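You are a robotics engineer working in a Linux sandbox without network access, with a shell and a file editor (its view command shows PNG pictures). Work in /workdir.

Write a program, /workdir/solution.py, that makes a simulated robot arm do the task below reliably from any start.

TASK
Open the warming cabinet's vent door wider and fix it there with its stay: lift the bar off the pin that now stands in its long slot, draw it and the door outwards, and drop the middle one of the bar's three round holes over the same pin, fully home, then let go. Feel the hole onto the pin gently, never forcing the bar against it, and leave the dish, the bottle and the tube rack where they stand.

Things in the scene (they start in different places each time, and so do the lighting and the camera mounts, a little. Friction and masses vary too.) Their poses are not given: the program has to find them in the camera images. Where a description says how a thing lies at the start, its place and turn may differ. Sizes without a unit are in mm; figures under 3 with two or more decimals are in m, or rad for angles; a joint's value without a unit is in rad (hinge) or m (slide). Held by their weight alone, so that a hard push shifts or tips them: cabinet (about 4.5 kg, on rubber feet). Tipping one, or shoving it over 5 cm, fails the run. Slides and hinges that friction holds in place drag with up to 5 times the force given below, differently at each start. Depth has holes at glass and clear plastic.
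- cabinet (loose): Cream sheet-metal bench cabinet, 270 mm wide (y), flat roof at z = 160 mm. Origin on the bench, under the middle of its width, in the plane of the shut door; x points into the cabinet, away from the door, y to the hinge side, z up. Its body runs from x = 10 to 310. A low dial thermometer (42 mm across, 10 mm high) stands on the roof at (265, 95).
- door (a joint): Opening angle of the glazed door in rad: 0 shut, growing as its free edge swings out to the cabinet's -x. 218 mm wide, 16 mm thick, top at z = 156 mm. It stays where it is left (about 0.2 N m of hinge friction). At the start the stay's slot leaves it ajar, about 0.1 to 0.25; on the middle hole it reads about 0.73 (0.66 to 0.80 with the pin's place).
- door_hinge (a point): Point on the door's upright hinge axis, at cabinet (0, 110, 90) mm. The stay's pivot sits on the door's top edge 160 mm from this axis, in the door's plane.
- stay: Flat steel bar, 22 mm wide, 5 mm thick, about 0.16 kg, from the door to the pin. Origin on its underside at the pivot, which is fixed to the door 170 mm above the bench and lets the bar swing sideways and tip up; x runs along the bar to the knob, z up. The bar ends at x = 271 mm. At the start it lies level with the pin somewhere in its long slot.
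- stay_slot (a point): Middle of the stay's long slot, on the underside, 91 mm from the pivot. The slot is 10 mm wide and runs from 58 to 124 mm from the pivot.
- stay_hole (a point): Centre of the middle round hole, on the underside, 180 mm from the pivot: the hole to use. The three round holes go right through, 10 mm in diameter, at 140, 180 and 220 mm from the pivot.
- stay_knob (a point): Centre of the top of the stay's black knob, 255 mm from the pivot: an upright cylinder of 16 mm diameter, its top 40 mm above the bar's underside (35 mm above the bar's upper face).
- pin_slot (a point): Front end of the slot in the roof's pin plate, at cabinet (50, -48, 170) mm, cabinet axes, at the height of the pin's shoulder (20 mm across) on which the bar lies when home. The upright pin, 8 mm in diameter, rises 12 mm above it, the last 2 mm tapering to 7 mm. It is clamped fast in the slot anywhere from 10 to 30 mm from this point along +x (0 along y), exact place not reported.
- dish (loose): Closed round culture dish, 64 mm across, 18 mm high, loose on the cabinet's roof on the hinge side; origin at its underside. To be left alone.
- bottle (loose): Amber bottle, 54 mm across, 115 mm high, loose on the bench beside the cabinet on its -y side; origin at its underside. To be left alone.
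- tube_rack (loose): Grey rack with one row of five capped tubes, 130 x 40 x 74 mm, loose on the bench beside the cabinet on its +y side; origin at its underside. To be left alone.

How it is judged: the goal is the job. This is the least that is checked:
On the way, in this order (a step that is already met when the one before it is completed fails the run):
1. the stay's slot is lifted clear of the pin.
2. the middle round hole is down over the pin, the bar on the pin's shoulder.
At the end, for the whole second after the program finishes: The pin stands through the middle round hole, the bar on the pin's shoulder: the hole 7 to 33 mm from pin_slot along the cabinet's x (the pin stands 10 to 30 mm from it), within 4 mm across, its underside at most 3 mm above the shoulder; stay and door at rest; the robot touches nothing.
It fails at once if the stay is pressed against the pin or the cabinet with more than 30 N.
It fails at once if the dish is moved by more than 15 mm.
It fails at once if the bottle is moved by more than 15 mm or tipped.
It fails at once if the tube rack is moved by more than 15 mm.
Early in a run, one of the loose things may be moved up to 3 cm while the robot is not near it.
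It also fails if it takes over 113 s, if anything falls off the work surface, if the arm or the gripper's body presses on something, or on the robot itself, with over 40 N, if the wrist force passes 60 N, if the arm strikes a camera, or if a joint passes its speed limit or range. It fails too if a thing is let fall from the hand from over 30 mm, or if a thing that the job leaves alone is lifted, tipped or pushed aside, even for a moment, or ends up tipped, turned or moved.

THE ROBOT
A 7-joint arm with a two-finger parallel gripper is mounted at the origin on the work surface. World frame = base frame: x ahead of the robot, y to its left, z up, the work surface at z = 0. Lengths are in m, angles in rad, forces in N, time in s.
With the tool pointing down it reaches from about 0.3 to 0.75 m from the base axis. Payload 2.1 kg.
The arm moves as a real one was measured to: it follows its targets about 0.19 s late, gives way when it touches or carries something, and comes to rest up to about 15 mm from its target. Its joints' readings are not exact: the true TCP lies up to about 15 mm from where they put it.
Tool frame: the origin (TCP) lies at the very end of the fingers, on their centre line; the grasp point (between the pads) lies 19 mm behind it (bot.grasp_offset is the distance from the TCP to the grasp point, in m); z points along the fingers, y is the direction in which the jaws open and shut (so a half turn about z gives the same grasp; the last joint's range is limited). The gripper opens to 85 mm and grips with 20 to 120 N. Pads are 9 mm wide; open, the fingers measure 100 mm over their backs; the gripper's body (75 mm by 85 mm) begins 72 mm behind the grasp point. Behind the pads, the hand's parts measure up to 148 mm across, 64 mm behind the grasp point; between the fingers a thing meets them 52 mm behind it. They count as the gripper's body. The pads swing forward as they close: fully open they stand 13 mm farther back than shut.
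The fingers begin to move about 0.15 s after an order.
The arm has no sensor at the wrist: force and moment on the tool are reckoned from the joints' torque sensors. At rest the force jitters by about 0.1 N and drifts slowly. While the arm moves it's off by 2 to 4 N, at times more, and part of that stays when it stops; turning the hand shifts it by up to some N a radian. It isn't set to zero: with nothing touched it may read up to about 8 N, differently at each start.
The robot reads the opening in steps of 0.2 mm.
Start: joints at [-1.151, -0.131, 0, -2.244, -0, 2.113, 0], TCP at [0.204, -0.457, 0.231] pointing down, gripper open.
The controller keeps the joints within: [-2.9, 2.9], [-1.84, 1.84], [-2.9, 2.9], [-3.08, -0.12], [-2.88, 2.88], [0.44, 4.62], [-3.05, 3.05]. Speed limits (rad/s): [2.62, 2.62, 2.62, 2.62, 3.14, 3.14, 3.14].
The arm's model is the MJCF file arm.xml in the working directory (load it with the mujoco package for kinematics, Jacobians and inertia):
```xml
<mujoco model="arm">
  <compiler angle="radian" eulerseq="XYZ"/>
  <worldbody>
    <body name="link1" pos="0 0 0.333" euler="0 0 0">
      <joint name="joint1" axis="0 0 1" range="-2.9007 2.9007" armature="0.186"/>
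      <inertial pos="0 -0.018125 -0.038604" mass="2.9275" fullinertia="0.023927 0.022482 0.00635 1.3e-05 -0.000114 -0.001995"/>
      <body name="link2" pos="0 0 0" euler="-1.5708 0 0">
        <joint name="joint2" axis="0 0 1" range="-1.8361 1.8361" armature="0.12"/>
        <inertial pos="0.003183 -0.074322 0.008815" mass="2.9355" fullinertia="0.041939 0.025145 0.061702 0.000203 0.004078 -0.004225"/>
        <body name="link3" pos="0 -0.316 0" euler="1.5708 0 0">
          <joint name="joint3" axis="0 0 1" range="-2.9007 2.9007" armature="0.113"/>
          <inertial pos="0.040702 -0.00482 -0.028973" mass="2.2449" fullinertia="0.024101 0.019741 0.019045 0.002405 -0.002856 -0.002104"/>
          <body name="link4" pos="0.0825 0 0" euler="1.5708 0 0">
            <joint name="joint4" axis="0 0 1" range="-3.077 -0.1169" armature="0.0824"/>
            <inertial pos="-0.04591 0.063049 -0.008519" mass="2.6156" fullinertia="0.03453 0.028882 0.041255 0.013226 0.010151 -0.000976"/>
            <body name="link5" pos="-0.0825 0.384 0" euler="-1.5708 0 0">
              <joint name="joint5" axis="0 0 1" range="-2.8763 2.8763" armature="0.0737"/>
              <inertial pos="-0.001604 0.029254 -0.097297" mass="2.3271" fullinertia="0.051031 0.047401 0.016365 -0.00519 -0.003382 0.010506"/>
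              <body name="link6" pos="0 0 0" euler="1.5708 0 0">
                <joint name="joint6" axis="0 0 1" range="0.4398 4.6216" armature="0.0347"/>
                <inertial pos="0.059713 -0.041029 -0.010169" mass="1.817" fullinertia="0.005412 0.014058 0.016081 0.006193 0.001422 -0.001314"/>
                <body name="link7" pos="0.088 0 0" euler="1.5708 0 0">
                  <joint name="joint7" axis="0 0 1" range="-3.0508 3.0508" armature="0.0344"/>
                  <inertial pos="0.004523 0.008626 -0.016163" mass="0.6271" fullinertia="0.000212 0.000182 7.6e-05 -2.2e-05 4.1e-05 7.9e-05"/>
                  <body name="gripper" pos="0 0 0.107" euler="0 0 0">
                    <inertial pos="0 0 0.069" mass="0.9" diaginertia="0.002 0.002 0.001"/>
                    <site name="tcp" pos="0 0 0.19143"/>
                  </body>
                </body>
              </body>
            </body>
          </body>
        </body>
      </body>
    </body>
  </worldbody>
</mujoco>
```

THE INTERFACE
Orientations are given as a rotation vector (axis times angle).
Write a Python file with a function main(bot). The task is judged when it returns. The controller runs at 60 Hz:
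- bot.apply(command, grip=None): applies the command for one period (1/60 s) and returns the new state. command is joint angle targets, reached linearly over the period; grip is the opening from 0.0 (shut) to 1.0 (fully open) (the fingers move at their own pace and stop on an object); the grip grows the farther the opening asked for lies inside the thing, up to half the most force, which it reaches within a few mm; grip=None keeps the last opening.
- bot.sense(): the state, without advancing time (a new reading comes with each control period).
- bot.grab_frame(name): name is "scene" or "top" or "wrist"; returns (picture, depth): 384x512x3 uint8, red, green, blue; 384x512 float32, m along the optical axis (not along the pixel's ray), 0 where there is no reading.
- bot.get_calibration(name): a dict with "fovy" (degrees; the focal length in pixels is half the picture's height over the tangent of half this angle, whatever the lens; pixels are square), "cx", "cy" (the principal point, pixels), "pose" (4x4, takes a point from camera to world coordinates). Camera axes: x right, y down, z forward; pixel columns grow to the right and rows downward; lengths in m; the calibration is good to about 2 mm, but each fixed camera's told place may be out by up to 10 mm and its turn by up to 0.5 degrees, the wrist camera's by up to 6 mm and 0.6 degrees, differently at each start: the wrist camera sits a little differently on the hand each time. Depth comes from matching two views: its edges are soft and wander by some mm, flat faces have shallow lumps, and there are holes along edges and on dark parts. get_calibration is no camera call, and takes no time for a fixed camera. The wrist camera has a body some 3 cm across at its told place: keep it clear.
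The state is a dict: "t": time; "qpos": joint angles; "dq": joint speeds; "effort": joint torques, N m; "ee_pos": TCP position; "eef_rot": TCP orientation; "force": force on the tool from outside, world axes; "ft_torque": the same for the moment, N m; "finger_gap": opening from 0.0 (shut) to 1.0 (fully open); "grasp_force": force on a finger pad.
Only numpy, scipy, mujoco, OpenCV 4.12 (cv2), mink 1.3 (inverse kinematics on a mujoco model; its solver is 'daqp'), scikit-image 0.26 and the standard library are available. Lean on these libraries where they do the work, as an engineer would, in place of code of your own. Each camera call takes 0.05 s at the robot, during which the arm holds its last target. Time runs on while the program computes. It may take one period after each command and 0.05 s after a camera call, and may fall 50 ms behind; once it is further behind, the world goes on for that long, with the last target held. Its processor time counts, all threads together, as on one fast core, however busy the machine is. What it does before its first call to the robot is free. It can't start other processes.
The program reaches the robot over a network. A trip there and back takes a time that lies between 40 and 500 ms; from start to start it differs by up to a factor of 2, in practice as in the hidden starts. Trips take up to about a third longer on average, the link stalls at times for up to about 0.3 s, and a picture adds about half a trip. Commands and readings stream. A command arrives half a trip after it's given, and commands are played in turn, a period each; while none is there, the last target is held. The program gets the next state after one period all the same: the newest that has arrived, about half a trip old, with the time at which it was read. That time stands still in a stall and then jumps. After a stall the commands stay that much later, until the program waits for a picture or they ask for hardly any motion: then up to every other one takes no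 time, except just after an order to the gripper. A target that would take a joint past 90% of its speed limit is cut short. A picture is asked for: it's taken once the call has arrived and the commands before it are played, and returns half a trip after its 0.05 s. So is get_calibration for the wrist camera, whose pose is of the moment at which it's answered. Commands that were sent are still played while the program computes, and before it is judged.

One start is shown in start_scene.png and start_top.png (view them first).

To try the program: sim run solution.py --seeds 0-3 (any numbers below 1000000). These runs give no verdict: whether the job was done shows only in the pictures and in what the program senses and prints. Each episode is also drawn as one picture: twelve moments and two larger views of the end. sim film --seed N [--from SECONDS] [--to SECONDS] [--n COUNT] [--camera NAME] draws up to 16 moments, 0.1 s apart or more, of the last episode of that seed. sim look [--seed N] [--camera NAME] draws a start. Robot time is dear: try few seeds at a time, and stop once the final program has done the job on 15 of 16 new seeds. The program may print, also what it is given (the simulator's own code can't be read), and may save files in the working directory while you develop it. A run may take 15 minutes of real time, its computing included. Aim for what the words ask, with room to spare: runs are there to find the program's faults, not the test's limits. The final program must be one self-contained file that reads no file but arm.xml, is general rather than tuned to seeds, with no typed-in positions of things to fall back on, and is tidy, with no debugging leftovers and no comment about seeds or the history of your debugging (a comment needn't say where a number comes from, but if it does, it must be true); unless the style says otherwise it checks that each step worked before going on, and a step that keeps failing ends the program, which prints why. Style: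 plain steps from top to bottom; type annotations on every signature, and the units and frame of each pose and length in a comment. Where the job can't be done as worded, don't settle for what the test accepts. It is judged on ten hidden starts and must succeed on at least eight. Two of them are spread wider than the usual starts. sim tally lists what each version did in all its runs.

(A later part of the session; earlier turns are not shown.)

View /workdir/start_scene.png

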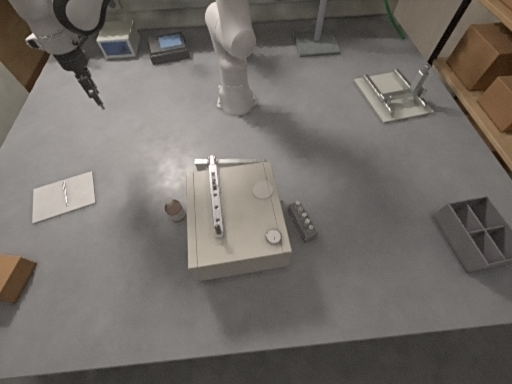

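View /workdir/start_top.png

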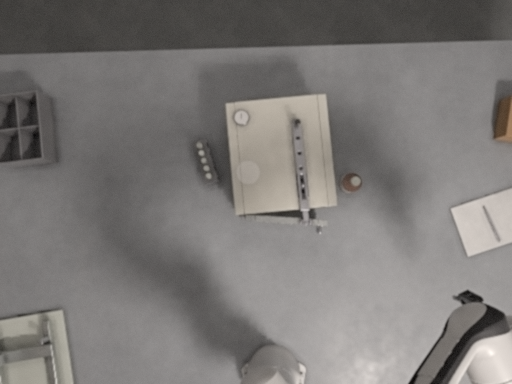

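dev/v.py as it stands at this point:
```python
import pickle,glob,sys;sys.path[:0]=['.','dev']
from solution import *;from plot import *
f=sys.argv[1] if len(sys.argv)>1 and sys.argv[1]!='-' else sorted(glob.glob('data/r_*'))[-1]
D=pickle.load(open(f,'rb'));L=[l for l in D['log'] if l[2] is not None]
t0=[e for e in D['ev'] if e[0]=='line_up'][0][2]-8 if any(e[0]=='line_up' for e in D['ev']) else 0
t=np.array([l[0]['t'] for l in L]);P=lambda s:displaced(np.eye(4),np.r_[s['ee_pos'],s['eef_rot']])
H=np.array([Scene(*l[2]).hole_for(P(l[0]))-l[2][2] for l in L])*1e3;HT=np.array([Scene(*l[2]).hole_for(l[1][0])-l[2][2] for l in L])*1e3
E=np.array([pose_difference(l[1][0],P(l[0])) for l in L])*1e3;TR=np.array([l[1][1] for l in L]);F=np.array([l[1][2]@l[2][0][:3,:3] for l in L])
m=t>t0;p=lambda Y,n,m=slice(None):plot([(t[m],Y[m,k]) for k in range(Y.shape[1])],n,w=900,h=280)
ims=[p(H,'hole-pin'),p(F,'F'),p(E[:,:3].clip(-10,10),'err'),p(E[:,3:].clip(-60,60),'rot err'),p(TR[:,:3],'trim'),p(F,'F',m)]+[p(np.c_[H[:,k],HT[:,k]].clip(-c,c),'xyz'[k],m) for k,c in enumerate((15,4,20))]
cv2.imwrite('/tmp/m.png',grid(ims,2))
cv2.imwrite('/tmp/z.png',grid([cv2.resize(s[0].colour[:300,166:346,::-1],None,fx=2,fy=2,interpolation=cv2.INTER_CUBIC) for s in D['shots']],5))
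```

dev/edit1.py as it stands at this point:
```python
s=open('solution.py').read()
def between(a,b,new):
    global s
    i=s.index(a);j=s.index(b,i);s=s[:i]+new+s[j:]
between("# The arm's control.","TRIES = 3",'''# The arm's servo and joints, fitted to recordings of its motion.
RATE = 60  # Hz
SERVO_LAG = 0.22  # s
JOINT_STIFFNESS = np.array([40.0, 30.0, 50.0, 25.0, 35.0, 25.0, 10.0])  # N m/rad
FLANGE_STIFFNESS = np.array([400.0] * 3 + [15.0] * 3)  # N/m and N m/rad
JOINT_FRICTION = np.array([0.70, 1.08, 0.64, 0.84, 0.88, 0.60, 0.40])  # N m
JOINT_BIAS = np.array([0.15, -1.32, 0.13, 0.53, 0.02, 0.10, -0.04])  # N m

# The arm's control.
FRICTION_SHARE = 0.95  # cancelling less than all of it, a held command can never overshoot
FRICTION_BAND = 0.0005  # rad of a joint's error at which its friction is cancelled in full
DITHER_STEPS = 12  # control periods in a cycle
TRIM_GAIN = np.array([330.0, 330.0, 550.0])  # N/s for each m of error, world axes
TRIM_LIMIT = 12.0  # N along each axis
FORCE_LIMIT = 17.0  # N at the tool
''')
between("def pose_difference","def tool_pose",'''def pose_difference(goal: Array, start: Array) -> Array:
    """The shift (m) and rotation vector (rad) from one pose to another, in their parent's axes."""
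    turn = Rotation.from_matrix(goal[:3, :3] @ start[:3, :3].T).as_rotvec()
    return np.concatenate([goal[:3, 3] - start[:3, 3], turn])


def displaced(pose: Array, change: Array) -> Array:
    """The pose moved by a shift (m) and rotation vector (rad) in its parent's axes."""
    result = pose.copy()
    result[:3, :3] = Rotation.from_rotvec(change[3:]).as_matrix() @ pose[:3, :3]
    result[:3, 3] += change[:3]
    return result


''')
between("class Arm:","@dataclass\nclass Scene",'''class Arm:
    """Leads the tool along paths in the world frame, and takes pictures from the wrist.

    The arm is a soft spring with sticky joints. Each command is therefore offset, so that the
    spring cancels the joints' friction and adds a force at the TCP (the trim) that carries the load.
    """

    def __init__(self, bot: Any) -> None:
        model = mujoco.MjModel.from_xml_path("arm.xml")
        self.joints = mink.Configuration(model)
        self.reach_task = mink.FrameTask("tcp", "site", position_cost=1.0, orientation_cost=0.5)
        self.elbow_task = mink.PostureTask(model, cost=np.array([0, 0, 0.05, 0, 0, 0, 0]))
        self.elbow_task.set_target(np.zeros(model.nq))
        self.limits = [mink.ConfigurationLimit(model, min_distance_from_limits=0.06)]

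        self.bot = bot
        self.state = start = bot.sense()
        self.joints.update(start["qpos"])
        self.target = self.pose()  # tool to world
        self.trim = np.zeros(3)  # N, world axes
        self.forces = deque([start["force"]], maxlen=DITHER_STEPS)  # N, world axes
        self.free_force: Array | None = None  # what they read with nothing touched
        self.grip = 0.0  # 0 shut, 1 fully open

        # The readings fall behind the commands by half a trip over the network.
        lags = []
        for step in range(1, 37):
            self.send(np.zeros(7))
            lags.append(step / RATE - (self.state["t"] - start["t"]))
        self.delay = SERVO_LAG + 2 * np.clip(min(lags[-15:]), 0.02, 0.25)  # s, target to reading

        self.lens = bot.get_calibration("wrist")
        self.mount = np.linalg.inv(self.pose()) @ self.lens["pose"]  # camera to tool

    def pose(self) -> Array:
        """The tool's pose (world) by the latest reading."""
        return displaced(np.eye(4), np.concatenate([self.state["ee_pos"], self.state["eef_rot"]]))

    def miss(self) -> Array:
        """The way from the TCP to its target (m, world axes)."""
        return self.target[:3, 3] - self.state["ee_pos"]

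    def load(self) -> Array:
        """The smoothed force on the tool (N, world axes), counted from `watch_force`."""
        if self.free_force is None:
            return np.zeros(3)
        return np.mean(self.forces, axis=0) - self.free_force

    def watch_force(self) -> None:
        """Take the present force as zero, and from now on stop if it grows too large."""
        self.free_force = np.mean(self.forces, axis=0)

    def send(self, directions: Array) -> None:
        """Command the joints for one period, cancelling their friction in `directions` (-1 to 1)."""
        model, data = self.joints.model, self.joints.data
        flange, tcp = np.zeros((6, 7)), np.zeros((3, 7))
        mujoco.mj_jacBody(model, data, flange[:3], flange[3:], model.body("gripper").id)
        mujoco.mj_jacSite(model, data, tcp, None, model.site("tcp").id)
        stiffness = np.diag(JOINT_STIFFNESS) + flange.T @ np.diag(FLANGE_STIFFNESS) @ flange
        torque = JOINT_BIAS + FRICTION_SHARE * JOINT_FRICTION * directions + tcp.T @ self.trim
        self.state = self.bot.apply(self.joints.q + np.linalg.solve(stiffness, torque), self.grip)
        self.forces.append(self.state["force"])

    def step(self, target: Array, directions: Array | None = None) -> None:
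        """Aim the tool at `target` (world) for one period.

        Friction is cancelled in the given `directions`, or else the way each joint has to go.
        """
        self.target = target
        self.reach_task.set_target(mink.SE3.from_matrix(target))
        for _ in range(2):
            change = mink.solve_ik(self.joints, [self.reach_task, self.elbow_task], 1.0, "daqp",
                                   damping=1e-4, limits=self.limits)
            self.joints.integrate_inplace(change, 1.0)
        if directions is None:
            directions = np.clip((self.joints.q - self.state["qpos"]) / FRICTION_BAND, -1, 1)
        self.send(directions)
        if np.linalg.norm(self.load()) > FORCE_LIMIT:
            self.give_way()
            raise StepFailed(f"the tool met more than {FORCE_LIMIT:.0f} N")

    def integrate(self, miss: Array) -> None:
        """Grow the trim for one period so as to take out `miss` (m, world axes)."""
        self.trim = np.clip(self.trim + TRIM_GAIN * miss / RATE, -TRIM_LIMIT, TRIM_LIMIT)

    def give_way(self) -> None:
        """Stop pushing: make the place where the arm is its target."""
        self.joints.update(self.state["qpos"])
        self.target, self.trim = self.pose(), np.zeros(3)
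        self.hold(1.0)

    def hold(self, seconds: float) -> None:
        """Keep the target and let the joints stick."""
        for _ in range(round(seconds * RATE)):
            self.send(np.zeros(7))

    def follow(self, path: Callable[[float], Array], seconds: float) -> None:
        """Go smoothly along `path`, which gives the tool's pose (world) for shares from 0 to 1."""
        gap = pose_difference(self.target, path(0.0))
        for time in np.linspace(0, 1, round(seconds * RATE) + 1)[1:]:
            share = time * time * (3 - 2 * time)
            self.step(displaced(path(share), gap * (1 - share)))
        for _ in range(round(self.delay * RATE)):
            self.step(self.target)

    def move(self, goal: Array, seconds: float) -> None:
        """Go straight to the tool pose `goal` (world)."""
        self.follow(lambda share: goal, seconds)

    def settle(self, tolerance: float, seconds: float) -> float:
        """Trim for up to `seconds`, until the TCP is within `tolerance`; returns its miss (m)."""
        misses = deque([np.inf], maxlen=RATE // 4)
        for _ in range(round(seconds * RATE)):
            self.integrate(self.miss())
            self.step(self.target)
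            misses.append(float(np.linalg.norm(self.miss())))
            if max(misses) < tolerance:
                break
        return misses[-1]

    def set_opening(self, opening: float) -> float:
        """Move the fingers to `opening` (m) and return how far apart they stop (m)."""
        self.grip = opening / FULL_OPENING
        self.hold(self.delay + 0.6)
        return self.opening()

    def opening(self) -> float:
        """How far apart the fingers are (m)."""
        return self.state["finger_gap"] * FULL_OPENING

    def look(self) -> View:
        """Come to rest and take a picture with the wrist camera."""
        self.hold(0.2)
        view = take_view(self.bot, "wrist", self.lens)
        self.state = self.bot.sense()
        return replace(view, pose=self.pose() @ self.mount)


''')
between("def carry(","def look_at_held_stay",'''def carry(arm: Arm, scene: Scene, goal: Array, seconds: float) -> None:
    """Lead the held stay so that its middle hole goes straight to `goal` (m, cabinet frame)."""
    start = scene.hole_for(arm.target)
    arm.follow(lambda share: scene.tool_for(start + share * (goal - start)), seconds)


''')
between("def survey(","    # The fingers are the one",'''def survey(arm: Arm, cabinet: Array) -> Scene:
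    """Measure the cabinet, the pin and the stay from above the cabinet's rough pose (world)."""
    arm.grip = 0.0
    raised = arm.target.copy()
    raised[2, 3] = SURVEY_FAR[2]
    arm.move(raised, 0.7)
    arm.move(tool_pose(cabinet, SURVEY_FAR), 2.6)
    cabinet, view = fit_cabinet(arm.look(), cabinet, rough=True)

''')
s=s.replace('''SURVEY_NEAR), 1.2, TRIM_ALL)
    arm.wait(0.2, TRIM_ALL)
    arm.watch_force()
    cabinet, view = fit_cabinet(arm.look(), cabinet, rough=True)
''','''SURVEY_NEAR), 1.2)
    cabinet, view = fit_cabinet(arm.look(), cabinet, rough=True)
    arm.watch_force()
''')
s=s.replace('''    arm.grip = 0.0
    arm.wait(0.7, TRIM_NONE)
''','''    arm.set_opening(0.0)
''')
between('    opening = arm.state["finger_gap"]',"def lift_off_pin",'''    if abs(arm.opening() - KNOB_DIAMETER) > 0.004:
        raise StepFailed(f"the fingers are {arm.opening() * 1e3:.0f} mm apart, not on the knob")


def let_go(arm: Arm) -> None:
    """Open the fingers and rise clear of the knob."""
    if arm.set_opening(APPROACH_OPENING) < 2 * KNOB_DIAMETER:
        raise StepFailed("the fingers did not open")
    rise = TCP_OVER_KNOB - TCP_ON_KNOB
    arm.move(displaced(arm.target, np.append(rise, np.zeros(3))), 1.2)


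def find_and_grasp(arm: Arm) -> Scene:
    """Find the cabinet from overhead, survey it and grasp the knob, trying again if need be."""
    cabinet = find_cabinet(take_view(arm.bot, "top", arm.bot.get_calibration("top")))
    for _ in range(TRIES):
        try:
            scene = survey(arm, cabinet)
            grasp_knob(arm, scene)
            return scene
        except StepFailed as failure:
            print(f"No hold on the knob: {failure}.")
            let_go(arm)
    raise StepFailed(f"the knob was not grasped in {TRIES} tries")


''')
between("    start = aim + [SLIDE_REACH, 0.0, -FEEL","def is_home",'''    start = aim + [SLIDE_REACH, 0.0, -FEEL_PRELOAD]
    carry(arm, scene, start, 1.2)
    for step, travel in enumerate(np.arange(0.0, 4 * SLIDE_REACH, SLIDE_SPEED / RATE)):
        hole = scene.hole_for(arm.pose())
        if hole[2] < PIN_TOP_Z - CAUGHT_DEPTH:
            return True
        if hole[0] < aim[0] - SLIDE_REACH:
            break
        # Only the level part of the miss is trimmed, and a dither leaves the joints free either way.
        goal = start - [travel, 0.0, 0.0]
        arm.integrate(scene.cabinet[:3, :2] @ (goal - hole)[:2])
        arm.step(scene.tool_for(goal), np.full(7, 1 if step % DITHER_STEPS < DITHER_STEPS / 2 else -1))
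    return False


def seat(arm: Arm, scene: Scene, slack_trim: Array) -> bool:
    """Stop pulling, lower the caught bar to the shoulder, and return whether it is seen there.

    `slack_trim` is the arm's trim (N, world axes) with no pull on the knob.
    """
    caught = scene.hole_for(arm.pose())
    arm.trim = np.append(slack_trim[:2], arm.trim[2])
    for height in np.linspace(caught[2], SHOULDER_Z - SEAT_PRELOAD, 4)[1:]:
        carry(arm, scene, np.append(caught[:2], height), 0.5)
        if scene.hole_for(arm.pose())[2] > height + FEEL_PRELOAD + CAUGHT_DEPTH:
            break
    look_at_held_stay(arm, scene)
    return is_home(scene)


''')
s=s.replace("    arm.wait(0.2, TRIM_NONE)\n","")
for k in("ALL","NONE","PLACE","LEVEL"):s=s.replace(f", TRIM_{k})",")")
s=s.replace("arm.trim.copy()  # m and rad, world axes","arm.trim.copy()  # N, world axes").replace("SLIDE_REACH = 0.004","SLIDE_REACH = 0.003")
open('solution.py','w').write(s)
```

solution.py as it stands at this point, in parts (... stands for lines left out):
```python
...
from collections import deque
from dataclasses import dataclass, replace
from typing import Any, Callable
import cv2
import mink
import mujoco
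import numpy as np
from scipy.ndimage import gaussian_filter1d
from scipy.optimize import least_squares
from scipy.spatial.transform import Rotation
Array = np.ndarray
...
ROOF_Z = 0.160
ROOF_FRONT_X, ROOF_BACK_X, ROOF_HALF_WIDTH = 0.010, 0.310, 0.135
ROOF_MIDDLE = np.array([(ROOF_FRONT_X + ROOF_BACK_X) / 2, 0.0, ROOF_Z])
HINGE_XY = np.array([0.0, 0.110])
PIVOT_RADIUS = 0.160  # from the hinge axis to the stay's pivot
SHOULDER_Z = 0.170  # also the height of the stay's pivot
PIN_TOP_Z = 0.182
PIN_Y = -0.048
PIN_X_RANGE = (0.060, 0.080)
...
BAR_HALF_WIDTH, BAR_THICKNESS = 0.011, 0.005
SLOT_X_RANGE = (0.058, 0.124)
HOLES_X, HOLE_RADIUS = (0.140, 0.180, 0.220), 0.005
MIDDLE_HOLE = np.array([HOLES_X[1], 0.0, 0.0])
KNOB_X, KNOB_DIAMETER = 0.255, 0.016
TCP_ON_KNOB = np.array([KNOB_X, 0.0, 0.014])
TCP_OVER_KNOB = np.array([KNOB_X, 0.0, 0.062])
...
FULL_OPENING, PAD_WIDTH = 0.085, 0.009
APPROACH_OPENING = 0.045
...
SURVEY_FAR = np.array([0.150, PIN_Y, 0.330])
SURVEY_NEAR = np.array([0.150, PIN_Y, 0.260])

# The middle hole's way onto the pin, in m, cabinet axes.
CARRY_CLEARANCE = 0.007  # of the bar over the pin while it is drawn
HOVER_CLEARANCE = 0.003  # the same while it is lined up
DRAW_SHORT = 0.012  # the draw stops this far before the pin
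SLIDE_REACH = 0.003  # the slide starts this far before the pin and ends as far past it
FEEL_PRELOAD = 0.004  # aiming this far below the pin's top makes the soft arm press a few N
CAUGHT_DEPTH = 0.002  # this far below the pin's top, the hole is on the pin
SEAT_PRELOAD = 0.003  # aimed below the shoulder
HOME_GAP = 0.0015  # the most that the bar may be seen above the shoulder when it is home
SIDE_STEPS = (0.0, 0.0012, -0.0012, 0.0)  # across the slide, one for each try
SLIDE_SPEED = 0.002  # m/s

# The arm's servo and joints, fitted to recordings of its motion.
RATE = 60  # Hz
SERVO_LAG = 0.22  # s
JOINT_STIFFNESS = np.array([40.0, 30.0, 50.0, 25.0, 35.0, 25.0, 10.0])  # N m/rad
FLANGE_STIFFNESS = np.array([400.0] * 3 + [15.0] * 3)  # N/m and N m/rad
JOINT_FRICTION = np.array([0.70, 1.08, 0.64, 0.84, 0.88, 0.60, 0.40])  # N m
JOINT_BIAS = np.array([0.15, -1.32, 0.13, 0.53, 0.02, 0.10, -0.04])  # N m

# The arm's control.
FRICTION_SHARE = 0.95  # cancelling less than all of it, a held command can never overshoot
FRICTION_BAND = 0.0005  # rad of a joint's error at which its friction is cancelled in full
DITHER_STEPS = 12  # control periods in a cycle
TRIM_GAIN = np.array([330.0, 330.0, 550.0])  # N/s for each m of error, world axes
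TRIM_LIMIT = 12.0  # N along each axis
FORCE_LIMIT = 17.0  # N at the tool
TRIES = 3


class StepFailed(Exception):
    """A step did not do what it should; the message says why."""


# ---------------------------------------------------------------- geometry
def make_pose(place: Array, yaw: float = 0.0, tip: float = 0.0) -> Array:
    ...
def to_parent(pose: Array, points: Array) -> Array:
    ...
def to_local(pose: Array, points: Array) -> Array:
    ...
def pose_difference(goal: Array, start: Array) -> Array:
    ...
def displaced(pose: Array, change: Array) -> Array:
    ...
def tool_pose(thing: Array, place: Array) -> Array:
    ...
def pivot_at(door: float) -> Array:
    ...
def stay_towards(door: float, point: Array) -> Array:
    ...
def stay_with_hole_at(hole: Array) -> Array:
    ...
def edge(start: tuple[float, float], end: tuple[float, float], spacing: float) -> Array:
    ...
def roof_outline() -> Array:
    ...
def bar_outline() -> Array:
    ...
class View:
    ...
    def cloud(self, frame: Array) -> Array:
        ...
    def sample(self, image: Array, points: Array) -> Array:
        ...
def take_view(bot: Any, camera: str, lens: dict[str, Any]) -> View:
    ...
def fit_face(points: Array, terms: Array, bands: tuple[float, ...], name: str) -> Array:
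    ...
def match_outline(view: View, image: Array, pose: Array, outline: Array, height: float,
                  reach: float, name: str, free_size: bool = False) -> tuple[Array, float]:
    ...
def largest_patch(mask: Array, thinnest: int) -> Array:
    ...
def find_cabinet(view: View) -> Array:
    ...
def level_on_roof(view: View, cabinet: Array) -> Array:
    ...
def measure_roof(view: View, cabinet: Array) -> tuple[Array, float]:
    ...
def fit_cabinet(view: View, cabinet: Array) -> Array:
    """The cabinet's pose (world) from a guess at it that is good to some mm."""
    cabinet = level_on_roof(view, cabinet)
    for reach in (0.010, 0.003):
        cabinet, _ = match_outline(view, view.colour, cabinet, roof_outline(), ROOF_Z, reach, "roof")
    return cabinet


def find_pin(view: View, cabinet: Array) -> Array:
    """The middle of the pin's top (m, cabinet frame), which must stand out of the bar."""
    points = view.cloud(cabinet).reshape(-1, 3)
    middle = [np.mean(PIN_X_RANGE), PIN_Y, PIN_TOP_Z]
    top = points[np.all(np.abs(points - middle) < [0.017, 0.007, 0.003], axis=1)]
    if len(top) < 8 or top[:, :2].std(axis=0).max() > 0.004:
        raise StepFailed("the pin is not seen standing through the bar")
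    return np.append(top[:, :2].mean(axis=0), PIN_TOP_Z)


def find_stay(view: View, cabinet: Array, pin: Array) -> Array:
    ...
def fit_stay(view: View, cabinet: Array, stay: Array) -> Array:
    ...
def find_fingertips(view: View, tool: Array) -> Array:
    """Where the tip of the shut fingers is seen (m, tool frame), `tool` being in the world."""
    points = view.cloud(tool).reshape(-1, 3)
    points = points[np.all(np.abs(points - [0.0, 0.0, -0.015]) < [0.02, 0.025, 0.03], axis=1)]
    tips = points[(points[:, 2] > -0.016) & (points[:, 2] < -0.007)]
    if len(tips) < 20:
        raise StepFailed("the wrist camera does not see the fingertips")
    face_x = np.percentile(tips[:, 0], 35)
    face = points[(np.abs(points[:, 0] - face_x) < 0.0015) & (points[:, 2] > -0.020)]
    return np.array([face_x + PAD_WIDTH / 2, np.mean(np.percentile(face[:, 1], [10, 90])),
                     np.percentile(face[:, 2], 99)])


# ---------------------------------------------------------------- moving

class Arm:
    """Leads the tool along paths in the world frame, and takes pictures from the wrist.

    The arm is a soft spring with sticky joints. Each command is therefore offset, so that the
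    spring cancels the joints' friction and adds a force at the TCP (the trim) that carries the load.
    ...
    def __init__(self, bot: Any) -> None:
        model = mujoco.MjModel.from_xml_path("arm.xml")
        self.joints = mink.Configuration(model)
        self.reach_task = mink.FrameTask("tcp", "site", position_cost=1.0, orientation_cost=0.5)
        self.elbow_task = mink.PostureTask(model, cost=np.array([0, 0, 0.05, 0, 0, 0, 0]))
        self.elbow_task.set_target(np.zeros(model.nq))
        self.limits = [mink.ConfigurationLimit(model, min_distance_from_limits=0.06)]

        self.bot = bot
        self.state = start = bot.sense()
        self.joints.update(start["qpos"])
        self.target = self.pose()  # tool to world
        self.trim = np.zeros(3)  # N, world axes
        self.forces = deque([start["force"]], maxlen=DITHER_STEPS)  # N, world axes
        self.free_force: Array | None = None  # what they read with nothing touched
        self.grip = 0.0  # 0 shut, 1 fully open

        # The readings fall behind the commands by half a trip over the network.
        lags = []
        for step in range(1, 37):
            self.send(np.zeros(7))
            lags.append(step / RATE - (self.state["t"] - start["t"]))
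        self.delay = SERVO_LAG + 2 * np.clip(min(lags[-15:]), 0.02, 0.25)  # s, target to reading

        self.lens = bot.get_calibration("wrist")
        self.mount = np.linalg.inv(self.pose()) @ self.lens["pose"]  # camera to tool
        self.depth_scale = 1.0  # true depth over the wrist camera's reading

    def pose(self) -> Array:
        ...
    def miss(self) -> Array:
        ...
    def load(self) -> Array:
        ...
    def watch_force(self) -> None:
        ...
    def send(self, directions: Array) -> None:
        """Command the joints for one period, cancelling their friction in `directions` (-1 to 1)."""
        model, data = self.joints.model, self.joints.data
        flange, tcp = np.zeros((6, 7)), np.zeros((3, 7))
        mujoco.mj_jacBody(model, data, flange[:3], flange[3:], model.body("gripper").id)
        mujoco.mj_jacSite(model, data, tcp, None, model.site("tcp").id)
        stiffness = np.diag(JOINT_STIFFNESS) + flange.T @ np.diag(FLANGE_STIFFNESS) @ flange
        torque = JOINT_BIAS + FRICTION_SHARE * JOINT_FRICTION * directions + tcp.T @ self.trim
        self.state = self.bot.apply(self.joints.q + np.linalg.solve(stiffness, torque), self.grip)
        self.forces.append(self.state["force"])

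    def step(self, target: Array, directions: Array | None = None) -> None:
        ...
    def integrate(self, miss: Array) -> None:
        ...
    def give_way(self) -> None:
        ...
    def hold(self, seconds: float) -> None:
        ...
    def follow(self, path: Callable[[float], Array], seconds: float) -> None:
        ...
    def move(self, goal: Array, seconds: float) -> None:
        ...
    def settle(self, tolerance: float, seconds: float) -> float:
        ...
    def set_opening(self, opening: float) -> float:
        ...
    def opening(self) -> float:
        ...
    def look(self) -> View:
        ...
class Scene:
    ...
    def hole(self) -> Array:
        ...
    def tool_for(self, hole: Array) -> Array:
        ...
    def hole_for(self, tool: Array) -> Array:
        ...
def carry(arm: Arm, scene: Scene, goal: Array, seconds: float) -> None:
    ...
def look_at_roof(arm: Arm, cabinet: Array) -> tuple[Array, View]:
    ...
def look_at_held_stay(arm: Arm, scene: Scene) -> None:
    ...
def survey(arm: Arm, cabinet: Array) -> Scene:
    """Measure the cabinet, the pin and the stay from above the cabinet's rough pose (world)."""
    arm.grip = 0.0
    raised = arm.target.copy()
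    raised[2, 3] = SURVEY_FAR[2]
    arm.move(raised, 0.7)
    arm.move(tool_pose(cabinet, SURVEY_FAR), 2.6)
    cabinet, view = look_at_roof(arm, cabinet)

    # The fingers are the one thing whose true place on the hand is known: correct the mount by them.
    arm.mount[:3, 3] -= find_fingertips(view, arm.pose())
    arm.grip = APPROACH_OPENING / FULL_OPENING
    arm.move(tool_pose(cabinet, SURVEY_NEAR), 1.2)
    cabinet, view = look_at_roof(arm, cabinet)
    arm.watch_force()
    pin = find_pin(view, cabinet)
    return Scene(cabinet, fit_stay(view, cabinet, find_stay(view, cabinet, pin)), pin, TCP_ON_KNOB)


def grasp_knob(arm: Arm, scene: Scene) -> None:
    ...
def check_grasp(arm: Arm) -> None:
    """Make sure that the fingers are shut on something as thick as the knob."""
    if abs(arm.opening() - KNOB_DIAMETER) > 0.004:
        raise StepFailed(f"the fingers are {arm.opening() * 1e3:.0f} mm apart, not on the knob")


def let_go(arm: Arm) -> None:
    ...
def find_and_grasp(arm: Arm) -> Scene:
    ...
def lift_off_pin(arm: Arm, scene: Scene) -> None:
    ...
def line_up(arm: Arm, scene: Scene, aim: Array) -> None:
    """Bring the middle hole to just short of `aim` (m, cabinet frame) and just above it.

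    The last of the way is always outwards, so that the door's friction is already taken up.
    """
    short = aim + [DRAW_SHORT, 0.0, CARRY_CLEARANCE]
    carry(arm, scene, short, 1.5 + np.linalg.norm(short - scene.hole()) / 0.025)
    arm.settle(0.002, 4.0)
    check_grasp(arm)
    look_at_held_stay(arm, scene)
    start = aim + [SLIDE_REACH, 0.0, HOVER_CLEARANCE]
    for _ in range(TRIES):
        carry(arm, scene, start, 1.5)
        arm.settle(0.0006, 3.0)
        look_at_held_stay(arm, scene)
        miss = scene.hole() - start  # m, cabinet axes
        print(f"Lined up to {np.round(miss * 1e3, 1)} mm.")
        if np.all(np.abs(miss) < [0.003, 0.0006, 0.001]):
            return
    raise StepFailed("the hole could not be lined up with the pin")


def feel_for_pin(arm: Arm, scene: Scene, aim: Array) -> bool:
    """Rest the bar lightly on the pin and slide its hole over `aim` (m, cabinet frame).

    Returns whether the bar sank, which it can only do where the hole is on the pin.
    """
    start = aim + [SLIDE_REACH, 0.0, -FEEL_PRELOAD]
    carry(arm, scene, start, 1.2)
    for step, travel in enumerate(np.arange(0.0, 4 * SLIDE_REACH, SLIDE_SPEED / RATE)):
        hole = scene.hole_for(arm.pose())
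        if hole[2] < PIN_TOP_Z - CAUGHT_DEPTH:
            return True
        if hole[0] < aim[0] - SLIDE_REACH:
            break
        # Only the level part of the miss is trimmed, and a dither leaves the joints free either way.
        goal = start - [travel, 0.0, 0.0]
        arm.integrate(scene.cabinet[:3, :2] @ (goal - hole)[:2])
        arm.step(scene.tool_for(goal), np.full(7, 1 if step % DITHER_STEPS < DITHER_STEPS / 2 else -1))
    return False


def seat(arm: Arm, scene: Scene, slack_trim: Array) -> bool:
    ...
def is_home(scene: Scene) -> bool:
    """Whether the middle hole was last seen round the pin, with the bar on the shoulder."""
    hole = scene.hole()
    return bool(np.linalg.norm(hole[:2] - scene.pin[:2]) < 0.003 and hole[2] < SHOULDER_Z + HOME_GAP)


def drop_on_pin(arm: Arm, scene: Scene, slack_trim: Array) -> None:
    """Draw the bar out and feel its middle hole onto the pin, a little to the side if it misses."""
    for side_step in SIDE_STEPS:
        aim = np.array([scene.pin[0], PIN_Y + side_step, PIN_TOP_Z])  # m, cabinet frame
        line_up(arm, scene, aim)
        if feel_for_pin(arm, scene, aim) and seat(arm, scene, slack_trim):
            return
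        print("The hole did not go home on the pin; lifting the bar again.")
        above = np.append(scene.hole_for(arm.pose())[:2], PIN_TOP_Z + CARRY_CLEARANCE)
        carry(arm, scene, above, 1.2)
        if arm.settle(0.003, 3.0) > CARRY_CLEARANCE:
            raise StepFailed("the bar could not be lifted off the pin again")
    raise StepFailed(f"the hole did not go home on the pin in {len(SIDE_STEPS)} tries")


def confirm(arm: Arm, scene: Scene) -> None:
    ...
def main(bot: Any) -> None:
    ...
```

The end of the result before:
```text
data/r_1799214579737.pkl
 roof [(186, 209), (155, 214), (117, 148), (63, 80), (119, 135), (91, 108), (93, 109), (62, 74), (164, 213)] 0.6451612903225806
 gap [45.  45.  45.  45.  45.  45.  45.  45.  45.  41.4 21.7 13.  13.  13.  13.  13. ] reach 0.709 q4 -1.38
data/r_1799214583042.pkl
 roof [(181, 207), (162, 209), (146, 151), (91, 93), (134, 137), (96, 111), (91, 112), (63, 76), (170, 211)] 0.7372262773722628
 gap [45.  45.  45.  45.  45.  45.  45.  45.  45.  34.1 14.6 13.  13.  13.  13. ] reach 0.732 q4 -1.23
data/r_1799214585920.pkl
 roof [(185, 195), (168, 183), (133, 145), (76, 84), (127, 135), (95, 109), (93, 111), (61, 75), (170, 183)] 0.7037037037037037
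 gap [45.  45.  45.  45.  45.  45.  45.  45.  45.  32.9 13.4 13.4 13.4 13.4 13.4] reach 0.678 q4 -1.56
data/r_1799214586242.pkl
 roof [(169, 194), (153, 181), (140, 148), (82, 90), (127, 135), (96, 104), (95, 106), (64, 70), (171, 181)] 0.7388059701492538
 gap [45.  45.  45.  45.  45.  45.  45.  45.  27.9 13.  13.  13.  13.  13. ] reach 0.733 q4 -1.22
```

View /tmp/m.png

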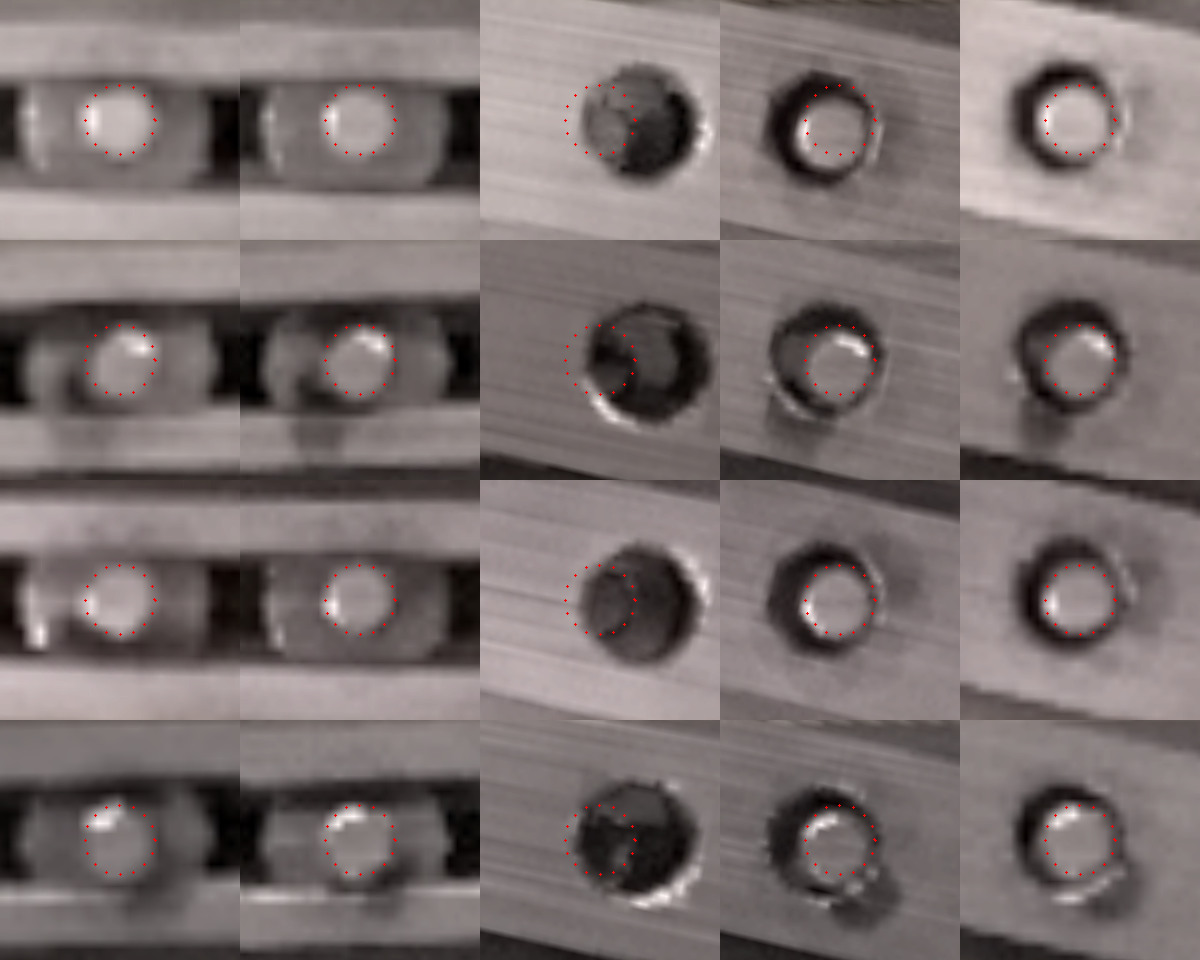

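```bash
cd /workdir; cat > dev/edit3.py <<'E'
s=open('solution.py').read()
def rep(a,b):
    global s
    assert s.count(a)==1,a
    s=s.replace(a,b)
rep("SLIDE_REACH = 0.003","SLIDE_REACH = 0.004")
rep("SEAT_PRELOAD = 0.003","SEAT_PRELOAD = 0.002")
rep("(0.0, 0.0012, -0.0012, 0.0)","(0.0, -0.0014, 0.0014)")
rep("[0.003, 0.0006, 0.001]","[0.002, 0.0006, 0.001]")
rep("KNOB_DIAMETER) > 0.004","KNOB_DIAMETER) > 0.006")
rep("return np.append(top[:, :2].mean(axis=0), PIN_TOP_Z)","return np.array([top[:, 0].mean(), PIN_Y, PIN_TOP_Z])")
rep("aim = np.array([scene.pin[0], PIN_Y + side_step, PIN_TOP_Z])","aim = scene.pin + [0.0, side_step, 0.0]")
rep("""    return bool(np.linalg.norm(hole[:2] - scene.pin[:2]) < 0.003 and hole[2] < SHOULDER_Z + HOME_GAP)""",
"""    round_pin = np.linalg.norm(hole[:2] - scene.pin[:2]) < HOLE_RADIUS
    return bool(round_pin and hole[2] < SHOULDER_Z + HOME_GAP)""")
rep("""        self.joints = mink.Configuration(model)
""","""        model.joint("joint4").range[1] = STRAIGHTEST_ELBOW
        self.joints = mink.Configuration(model)
""")
rep("position_cost=1.0, orientation_cost=0.5","position_cost=1.0, orientation_cost=0.15")
rep("FORCE_LIMIT = 17.0  # N at the tool\n","FORCE_LIMIT = 17.0  # N at the tool\nSTRAIGHTEST_ELBOW = -0.6  # rad; beyond that reach the hand leans instead\n")
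rep("""    for step, travel in""","""    for step, travel in""")
rep("""        # Only the level part of the miss is trimmed, and a dither leaves the joints free either way.
""","""        # Only the level part of the miss is trimmed; a dither leaves the joints free either way.
""")
rep("""        arm.step(scene.tool_for(goal), np.full(7, 1 if step % DITHER_STEPS < DITHER_STEPS / 2 else -1))
""","""        dither = 1.0 if step % DITHER_STEPS < DITHER_STEPS / 2 else -1.0
        arm.step(scene.tool_for(goal), np.full(7, dither))
""")
rep("    # The fingers are the one thing whose true place on the hand is known: correct the mount by them.","    # The shut fingers end at the TCP, so where they are seen corrects the camera's mount.")
rep("spring cancels the joints' friction and adds a force at the TCP (the trim) that carries the load.","spring cancels their friction and adds a force at the TCP (the trim) that carries the load.")
rep("Command the joints for one period, cancelling their friction in `directions` (-1 to 1).","Command the joints for one period, cancelling friction in `directions` (-1 to 1).")
rep("""        cabinet, _ = match_outline(view, view.colour, cabinet, roof_outline(), ROOF_Z, reach, "roof")""","""        cabinet, _ = match_outline(view, view.colour, cabinet, roof_outline(), ROOF_Z, reach,
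                                   "roof")""")
rep("FRICTION_SHARE = 0.95  # cancelling less than all of it, a held command can never overshoot","FRICTION_SHARE = 0.95  # under 1, so that a command held in a stall does not overshoot")
rep("TRIES = 3","\nTRIES = 3  # for each step that can be repeated")
open('solution.py','w').write(s)
E
python dev/edit3.py; awk 'length>100{print FILENAME": "FNR}' solution.py
cat > dev/reach.py <<'E'
import sys;sys.path.insert(0,'.')
from solution import *
class Bot:
    def __init__(s):
        s.m=mujoco.MjModel.from_xml_path('arm.xml');s.d=mujoco.MjData(s.m);s.t=0;s.q=np.array([-1.151,-.131,0,-2.244,0,2.113,0]);s.Q=[];s.arm=None
    def sense(s):
        s.d.qpos[:]=s.q;mujoco.mj_kinematics(s.m,s.d)
        return dict(t=s.t,qpos=s.q,ee_pos=s.d.site_xpos[0].copy(),eef_rot=Rotation.from_matrix(s.d.site_xmat[0].reshape(3,3)).as_rotvec(),force=np.zeros(3))
    def apply(s,q,g):
        if s.arm:s.q=s.arm.joints.q.copy()
        s.t+=1/60;s.Q.append(s.q);return s.sense()
    def get_calibration(s,n):return dict(pose=np.eye(4))
for x,y,yaw in((.48,0,0),(.52,0,0),(.55,0,0),(.40,.25,.6),(.42,-.25,-.6),(.42,.2,-.6),(.42,-.2,.6),(.33,0,0)):
    b=Bot();a=b.arm=Arm(b);c=make_pose(np.array([x,y,0]),yaw);r=a.target.copy();r[2,3]=.33;o=[]
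    st=c@stay_towards(.1,np.array([.07,-.048,.17]))
    for T,d in((r,.7),(tool_pose(c,SURVEY_FAR),2.6),(tool_pose(c,SURVEY_NEAR),1.2),(tool_pose(st,TCP_OVER_KNOB),1.4),(tool_pose(st,TCP_ON_KNOB),1.8)):
        a.move(T,d);e=pose_difference(T,a.pose());o.append((round(np.linalg.norm(e[:3])*1e3,1).item(),round(np.linalg.norm(e[3:]),3).item()))
    print(np.hypot(*T[:2,3]).round(3),o,'vmax',(abs(np.diff(b.Q,axis=0)).max()*60).round(2))
E
python dev/reach.py
cat > dev/fault.py <<'E'
import sys;sys.path[:0]=['/workdir','/workdir/dev']
import numpy as np, run, solution as S
S.SIDE_STEPS=(0.003,-0.003,0.001)
fc=S.find_cabinet;S.find_cabinet=lambda v:fc(v)@S.make_pose(np.array([-.03,.025,0]),.06)
cg=S.check_grasp;n=[0]
def bad(a):
    n[0]+=1
    if n[0]==1:raise S.StepFailed('injected')
    cg(a)
S.check_grasp=bad
main=run.main
E
sim run dev/fault.py --seeds 7; python dev/v.py
```

View /tmp/m.png

```text
0.72 [(0.0, 0.0), (0.0, 0.0), (0.0, 0.0), (0.0, 0.0), (0.0, 0.0)] vmax 0.7
0.76 [(0.0, 0.0), (0.0, 0.0), (0.0, 0.0), (0.0, 0.0), (0.0, 0.0)] vmax 0.72
0.79 [(0.0, 0.0), (0.0, 0.0), (0.0, 0.0), (2.6, 0.035), (0.4, 0.005)] vmax 1.58
0.713 [(0.0, 0.0), (0.0, 0.0), (0.0, 0.0), (0.0, 0.0), (0.0, 0.0)] vmax 1.25
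0.727 [(0.0, 0.0), (0.0, 0.0), (0.0, 0.0), (0.0, 0.0), (0.0, 0.0)] vmax 0.54
0.592 [(0.0, 0.0), (0.0, 0.0), (0.0, 0.0), (0.0, 0.0), (0.0, 0.0)] vmax 0.87
0.651 [(0.0, 0.0), (0.0, 0.0), (0.0, 0.0), (0.0, 0.0), (0.0, 0.0)] vmax 0.55
0.571 [(0.0, 0.0), (0.0, 0.0), (0.0, 0.0), (0.0, 0.0), (0.0, 0.0)] vmax 0.67
seed 7: ran (103.42 s, 0.79 s of it while the program computed)
  peaks (forces smoothed over 0.04 s; joint_speed as a share of its limit): {'wrist_N': 6.48, 'joint_speed': 0.37}
  printed:
      tips [-0.4  1.9 -0.8]
      pin [ 76.7 -48.  182. ]
     survey 0.5-8.3 
    No hold on the knob: injected.
     let_go 14.8-17.4 
      tips [-0.1  0.1 -0.4]
      pin [ 76.5 -48.  182. ]
     survey 17.4-24.6 
      30.9 hole [159.6 -47.8 170. ] tcp [256.3   0.8  13.9] F [-0.3  0.6  2.3] trim [0.1 0.1 0.1]
     grasp_knob 24.6-31.6 
      34.8 hole [156.  -48.4 204.4] tcp [256.7   0.4  13.8] F [ 1.5 -1.3 -0.7] trim [-0.   0.2  0. ]
    Lifted the bar 6.8 mm clear of the pin.
     lift_off_pin 31.6-35.4 
      41.7 hole [ 83.4 -46.5 187.5] tcp [256.9   2.9  13.8] F [ 4.6 -2.9  2.4] trim [-2.4  1.4 -1.1]
      47.3 hole [ 84.3 -45.1 184.6] tcp [256.7   1.7  13.8] F [ 1.2 -2.5 -0.4] trim [-1.4  2.   0.7]
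    Lined up to [ 3.8 -0.1 -0.4] mm.
      51.9 hole [ 82.6 -45.2 184.8] tcp [256.8   1.4  13.8] F [ 4.4 -2.2  1.5] trim [-2.5  1.9 -0.3]
    Lined up to [ 2.1 -0.2 -0.2] mm.
      54.8 hole [ 81.3 -45.  184.9] tcp [256.7   1.2  13.8] F [ 4.1 -2.   1.4] trim [-2.5  1.9 -0.3]
    Lined up to [ 0.8 -0.  -0.1] mm.
     line_up 35.4-55.4 
     feel_for_pin 55.4-61.5 False
    The hole did not go home on the pin; lifting the bar again.
      71.3 hole [ 82.5 -50.7 189.3] tcp [256.9   2.2  13.8] F [-4.2 -0.1 -1.8] trim [ 3.3 -0.9  1.9]
      76.8 hole [ 83.4 -52.8 185.8] tcp [256.6   2.   13.8] F [ 2.1 -1.9  0.7] trim [ 2.1  1.  -0.5]
    Lined up to [ 3.  -1.8  0.8] mm.
      82.4 hole [ 84.5 -51.2 184.7] tcp [256.5   1.2  13.9] F [ 4.  -3.4  1. ] trim [-0.2  2.5 -2.1]
    Lined up to [ 4.  -0.2 -0.3] mm.
      88.0 hole [ 81.  -50.9 184.7] tcp [256.8   1.3  13.8] F [ 4.3 -3.2  0.9] trim [-2.3  2.  -0.5]
    Lined up to [ 0.5  0.1 -0.3] mm.
     line_up 66.2-88.6 
     feel_for_pin 88.6-93.3 True
      96.1 hole [ 75.7 -50.  170.2] tcp [256.2   1.   13.8] F [-1.1 -0.3  4.9] trim [ 0.1  0.1 -0.5]
     seat 93.3-96.7 True
     let_go 96.7-99.4 
      pin [ 77.7 -48.  182. ]
    Done: the middle hole is [-1.7 -0.7  0.1] mm from the foot of the pin.
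     confirm 99.4-101.7 
    delay 0.4532666666666666 scale 1.0116428361890408
    data/r_1799214802680.pkl
seed 7 drawn, picture: /workdir/pics/film_10_7.png
1 run
```

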